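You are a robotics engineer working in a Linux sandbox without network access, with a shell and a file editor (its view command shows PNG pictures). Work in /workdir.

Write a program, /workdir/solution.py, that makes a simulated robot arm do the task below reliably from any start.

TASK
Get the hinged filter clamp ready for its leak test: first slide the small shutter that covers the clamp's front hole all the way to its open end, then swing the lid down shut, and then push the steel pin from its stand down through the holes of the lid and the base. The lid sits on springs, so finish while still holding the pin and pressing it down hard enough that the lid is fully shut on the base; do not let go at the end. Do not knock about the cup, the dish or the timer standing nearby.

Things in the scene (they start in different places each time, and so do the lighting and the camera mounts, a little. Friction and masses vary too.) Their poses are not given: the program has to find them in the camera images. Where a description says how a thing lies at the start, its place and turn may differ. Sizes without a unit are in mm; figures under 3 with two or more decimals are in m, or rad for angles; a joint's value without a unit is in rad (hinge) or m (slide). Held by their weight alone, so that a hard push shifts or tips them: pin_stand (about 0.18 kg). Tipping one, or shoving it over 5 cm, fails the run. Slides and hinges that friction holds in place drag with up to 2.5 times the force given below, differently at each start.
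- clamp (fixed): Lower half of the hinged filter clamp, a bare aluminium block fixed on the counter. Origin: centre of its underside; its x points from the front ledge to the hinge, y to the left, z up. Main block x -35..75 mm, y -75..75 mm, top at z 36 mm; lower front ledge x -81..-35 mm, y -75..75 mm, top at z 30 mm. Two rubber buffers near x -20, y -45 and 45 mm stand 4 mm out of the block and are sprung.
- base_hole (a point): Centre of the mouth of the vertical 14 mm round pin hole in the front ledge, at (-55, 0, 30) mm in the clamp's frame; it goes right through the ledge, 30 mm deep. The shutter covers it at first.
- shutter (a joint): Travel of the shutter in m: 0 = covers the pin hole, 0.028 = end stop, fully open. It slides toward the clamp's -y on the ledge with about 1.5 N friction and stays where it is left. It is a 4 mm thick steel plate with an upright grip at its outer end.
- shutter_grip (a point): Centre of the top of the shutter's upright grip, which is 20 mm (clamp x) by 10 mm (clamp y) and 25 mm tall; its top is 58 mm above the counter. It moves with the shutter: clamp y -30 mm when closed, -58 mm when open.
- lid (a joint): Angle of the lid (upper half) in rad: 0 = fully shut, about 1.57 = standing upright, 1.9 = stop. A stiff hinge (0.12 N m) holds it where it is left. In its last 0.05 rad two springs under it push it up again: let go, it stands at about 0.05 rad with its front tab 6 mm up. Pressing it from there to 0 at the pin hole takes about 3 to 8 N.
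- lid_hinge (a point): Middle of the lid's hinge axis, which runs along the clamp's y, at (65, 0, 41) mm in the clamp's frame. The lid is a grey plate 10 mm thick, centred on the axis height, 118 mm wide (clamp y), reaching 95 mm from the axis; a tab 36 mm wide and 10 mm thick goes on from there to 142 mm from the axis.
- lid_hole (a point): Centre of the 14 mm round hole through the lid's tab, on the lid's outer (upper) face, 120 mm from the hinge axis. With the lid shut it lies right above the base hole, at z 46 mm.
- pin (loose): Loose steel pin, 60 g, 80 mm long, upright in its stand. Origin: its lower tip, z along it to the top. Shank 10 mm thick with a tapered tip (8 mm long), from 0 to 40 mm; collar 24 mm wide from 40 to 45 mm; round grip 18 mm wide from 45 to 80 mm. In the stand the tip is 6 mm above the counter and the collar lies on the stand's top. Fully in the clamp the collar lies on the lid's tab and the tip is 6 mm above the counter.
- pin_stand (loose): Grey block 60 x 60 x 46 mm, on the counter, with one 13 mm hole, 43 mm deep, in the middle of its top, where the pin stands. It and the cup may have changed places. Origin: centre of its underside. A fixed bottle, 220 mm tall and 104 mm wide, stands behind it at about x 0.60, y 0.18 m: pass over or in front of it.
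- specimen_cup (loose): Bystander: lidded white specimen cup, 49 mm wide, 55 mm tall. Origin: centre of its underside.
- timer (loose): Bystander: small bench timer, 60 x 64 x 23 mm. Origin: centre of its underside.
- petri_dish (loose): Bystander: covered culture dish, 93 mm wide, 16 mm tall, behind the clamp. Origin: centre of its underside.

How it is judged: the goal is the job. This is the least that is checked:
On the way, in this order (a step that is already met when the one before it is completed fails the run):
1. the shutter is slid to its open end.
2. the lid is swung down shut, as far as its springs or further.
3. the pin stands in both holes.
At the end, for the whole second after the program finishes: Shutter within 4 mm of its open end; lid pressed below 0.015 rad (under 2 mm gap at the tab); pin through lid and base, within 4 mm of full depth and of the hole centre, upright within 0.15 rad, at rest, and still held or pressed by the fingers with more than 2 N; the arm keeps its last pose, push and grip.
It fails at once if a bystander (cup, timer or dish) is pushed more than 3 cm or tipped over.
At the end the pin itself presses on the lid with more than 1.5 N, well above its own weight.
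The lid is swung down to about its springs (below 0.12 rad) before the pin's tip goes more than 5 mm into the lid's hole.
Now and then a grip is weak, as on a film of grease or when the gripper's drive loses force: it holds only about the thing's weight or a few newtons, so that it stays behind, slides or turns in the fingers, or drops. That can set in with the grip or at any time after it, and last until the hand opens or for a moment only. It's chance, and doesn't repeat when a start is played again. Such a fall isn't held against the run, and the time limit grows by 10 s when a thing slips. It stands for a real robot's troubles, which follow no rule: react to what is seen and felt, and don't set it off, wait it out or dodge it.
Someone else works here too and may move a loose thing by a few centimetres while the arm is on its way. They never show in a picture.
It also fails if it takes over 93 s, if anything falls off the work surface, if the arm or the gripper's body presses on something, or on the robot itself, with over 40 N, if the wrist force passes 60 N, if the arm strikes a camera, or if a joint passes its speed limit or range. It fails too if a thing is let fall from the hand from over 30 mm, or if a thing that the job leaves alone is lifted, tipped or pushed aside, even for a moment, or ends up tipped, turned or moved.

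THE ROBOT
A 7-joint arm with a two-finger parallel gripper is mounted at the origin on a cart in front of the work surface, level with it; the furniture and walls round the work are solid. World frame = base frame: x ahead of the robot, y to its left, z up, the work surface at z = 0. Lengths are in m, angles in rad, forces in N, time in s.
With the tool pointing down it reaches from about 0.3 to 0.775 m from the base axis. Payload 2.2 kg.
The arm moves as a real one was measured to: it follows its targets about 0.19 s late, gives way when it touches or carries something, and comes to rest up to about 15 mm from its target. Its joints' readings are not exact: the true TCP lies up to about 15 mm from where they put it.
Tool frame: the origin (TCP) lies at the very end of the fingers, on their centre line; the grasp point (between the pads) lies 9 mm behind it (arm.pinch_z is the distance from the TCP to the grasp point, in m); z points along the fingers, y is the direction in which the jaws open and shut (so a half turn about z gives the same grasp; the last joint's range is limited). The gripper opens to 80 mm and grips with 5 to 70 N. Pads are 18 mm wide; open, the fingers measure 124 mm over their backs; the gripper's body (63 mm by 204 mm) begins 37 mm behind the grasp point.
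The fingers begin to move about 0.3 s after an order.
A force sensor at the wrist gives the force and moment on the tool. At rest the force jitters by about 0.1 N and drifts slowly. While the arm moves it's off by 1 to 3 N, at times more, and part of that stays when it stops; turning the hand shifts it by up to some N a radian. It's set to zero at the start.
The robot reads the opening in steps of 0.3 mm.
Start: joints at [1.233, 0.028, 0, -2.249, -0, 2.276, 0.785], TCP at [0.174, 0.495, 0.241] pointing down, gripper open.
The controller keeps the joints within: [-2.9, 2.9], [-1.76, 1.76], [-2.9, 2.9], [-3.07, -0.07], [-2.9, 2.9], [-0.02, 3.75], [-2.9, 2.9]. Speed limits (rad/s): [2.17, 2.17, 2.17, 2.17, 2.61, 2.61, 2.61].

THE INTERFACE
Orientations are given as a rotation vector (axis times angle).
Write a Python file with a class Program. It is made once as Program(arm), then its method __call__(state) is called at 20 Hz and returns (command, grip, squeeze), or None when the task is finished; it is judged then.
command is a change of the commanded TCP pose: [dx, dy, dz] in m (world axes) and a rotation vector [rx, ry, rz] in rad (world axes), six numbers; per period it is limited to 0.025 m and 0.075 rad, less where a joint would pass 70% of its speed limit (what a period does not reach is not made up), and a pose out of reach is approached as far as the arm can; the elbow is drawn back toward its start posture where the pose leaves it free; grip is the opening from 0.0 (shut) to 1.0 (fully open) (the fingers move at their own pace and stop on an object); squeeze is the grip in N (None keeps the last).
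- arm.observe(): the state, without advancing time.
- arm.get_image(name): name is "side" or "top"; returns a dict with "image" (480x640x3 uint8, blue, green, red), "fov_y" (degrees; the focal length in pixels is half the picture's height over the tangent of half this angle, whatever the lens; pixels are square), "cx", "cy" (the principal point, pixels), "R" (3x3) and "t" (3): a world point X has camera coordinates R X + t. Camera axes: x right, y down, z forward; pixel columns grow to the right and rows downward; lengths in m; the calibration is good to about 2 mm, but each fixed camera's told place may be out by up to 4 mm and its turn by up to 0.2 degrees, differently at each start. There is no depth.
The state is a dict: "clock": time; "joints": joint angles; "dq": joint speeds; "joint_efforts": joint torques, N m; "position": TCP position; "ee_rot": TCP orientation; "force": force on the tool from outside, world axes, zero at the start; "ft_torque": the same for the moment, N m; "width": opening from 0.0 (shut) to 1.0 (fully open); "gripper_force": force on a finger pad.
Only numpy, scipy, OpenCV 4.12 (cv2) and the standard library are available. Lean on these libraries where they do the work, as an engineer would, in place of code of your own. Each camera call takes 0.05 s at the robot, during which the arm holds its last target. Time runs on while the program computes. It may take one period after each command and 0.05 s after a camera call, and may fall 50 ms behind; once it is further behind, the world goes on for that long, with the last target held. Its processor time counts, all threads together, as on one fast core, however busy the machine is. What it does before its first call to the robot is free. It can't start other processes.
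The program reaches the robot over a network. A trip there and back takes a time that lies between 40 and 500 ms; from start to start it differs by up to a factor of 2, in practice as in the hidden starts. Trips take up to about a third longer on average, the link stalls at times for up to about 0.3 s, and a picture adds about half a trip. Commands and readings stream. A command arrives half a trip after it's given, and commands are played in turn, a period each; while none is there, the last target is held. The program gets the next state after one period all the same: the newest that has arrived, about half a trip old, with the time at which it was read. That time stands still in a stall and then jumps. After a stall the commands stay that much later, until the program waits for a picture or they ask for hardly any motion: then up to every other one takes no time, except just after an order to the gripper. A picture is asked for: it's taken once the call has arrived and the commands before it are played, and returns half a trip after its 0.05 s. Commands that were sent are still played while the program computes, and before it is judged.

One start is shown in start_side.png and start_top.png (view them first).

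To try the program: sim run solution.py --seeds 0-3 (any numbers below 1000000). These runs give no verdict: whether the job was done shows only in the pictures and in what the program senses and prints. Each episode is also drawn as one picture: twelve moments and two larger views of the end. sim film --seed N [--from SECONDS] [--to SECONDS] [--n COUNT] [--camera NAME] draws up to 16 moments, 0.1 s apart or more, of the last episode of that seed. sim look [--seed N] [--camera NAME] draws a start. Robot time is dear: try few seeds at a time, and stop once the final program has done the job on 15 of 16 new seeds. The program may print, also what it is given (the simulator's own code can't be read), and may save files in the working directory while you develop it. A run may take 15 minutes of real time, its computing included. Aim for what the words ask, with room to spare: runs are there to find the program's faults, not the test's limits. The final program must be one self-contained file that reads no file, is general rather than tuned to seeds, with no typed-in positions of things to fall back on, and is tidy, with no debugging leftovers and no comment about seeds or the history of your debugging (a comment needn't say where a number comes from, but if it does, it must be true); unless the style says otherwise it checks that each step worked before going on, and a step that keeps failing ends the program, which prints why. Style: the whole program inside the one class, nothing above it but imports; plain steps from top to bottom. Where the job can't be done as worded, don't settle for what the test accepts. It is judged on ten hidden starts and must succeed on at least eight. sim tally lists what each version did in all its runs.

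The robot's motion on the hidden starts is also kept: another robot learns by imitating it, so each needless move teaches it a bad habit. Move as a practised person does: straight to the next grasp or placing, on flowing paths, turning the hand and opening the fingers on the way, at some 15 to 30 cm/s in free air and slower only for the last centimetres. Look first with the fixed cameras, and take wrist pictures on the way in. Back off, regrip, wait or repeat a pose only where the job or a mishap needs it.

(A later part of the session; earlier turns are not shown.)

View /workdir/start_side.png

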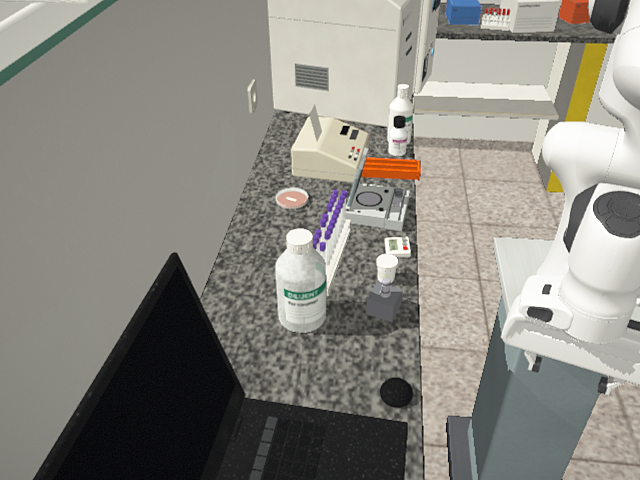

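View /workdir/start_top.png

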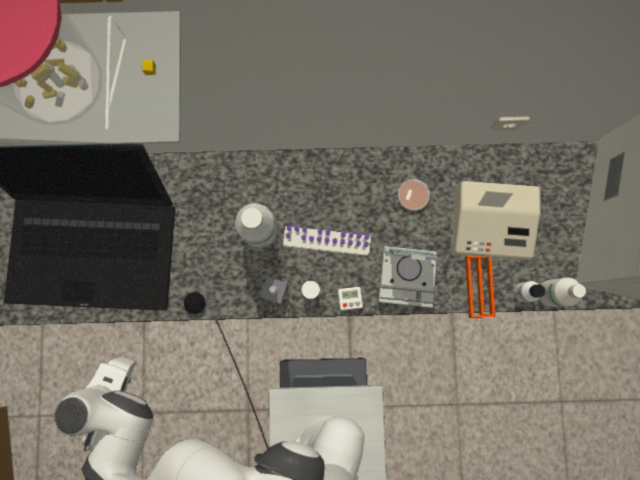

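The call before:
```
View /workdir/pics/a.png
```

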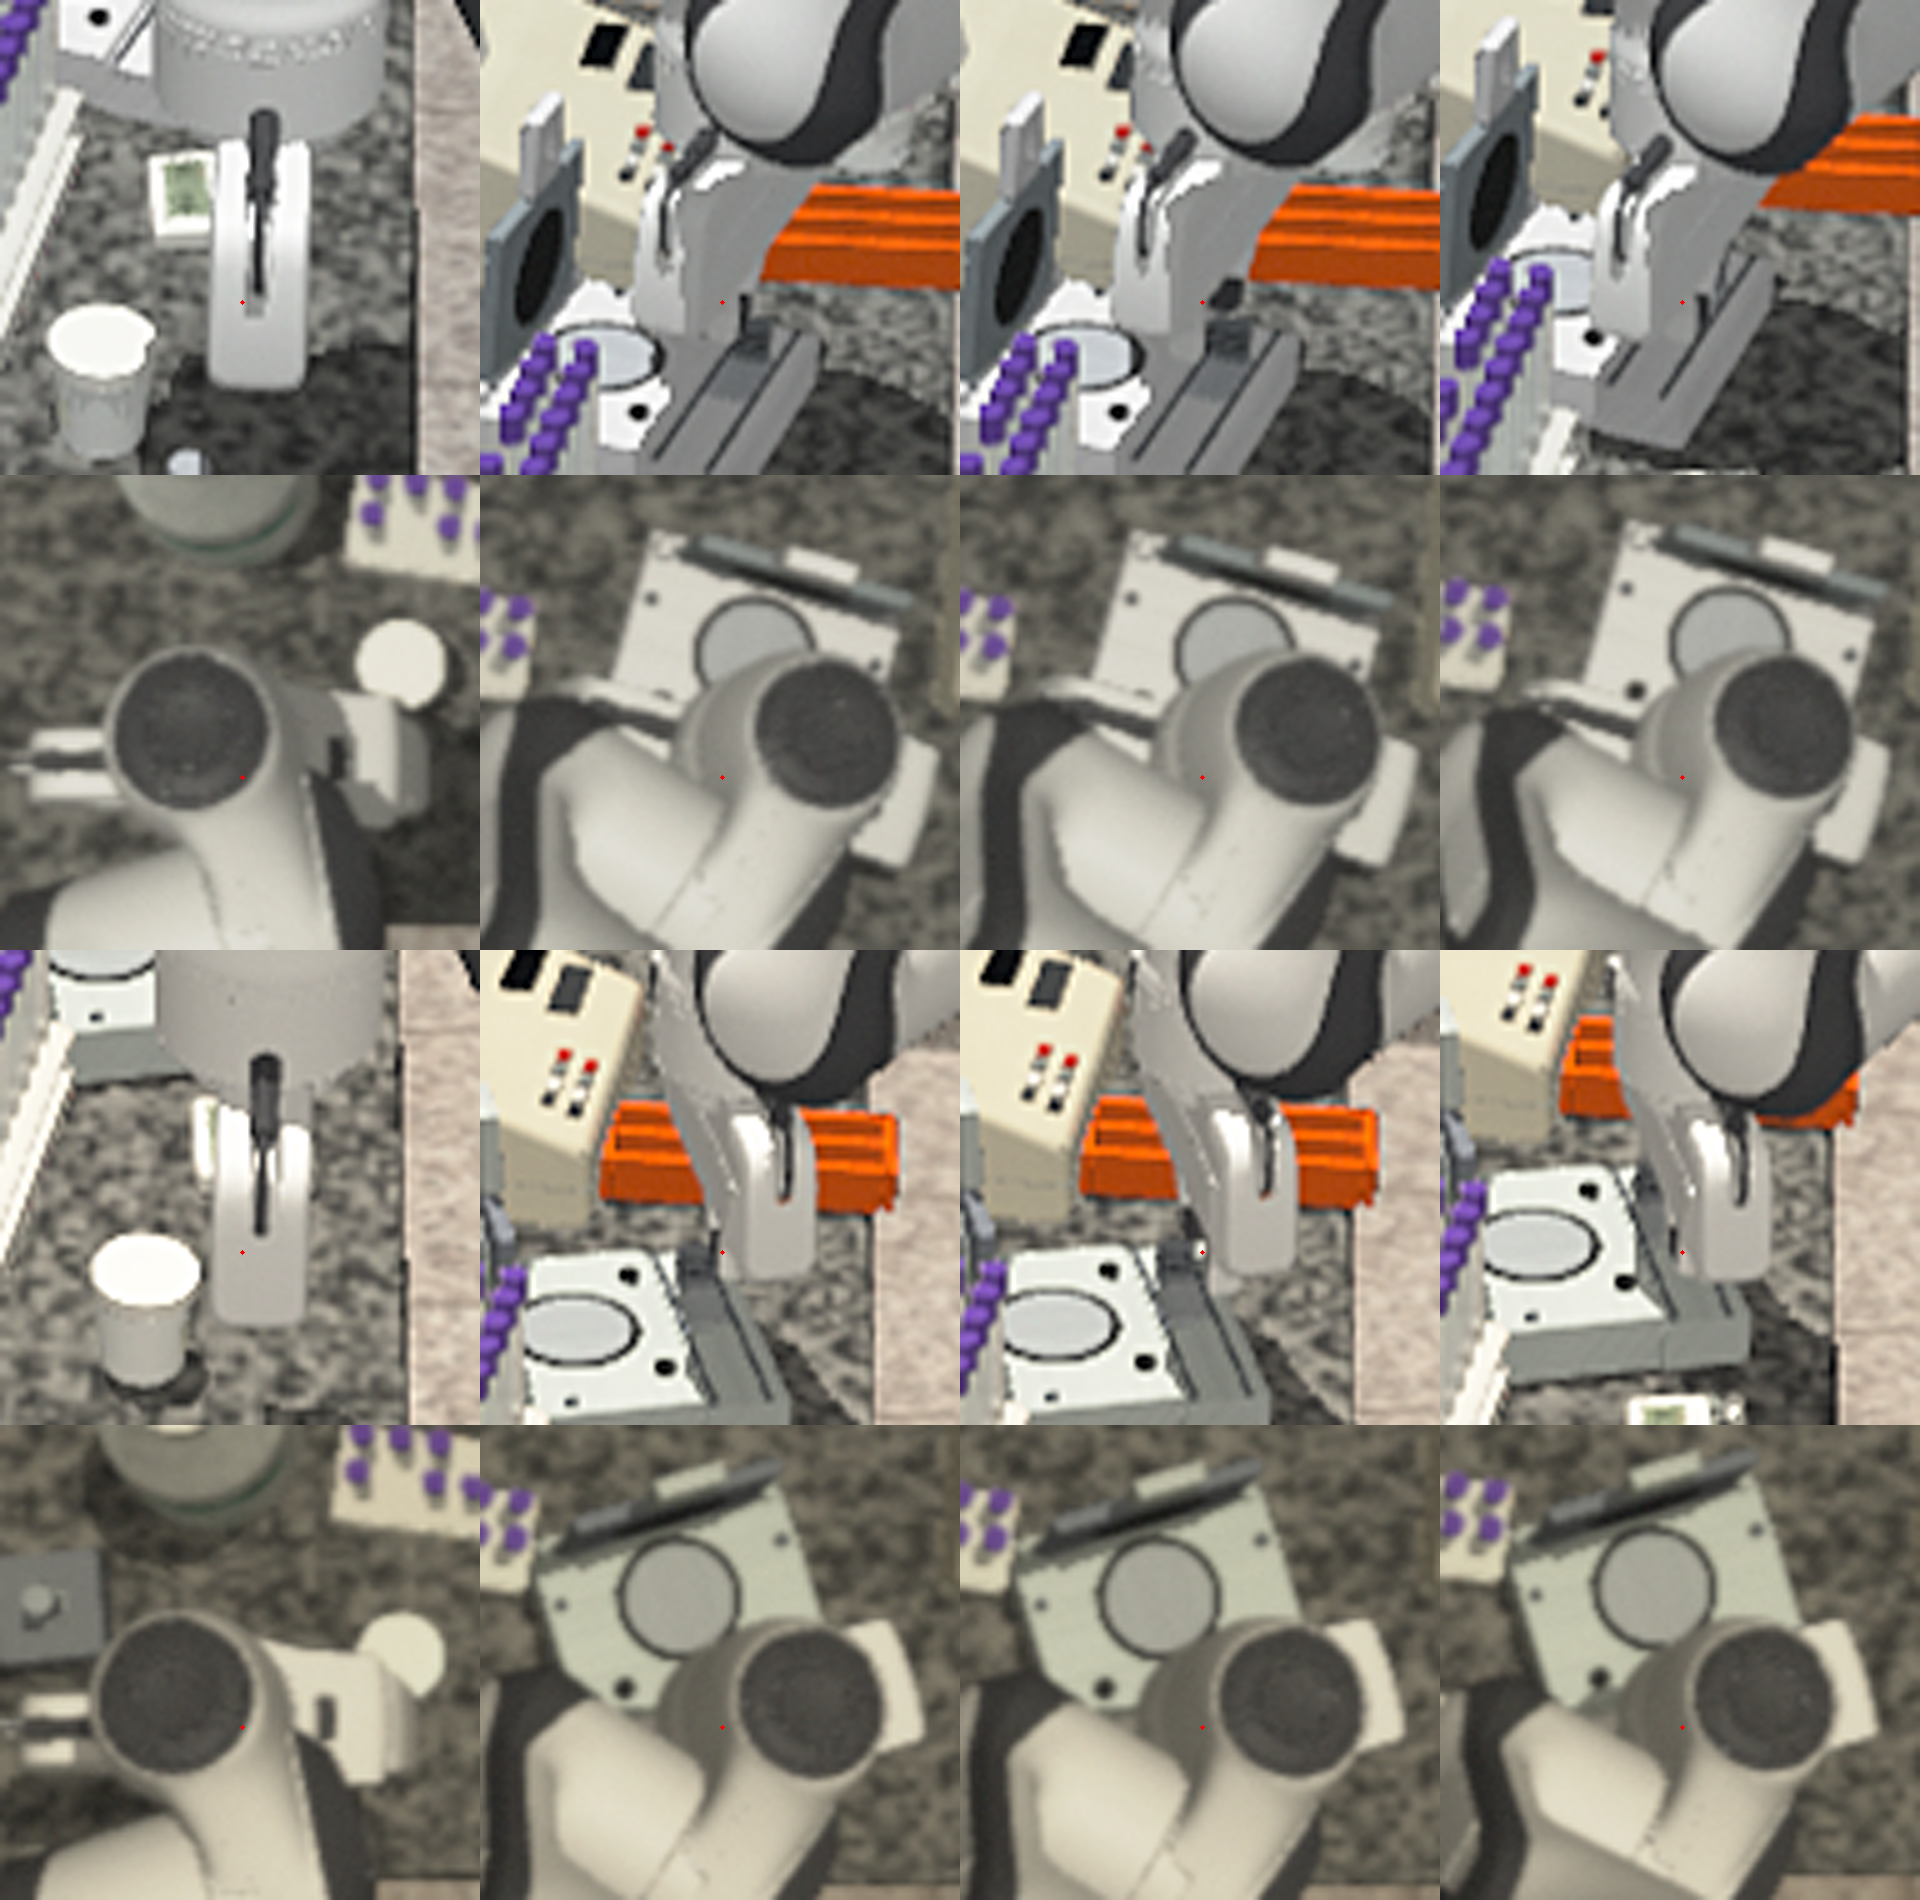

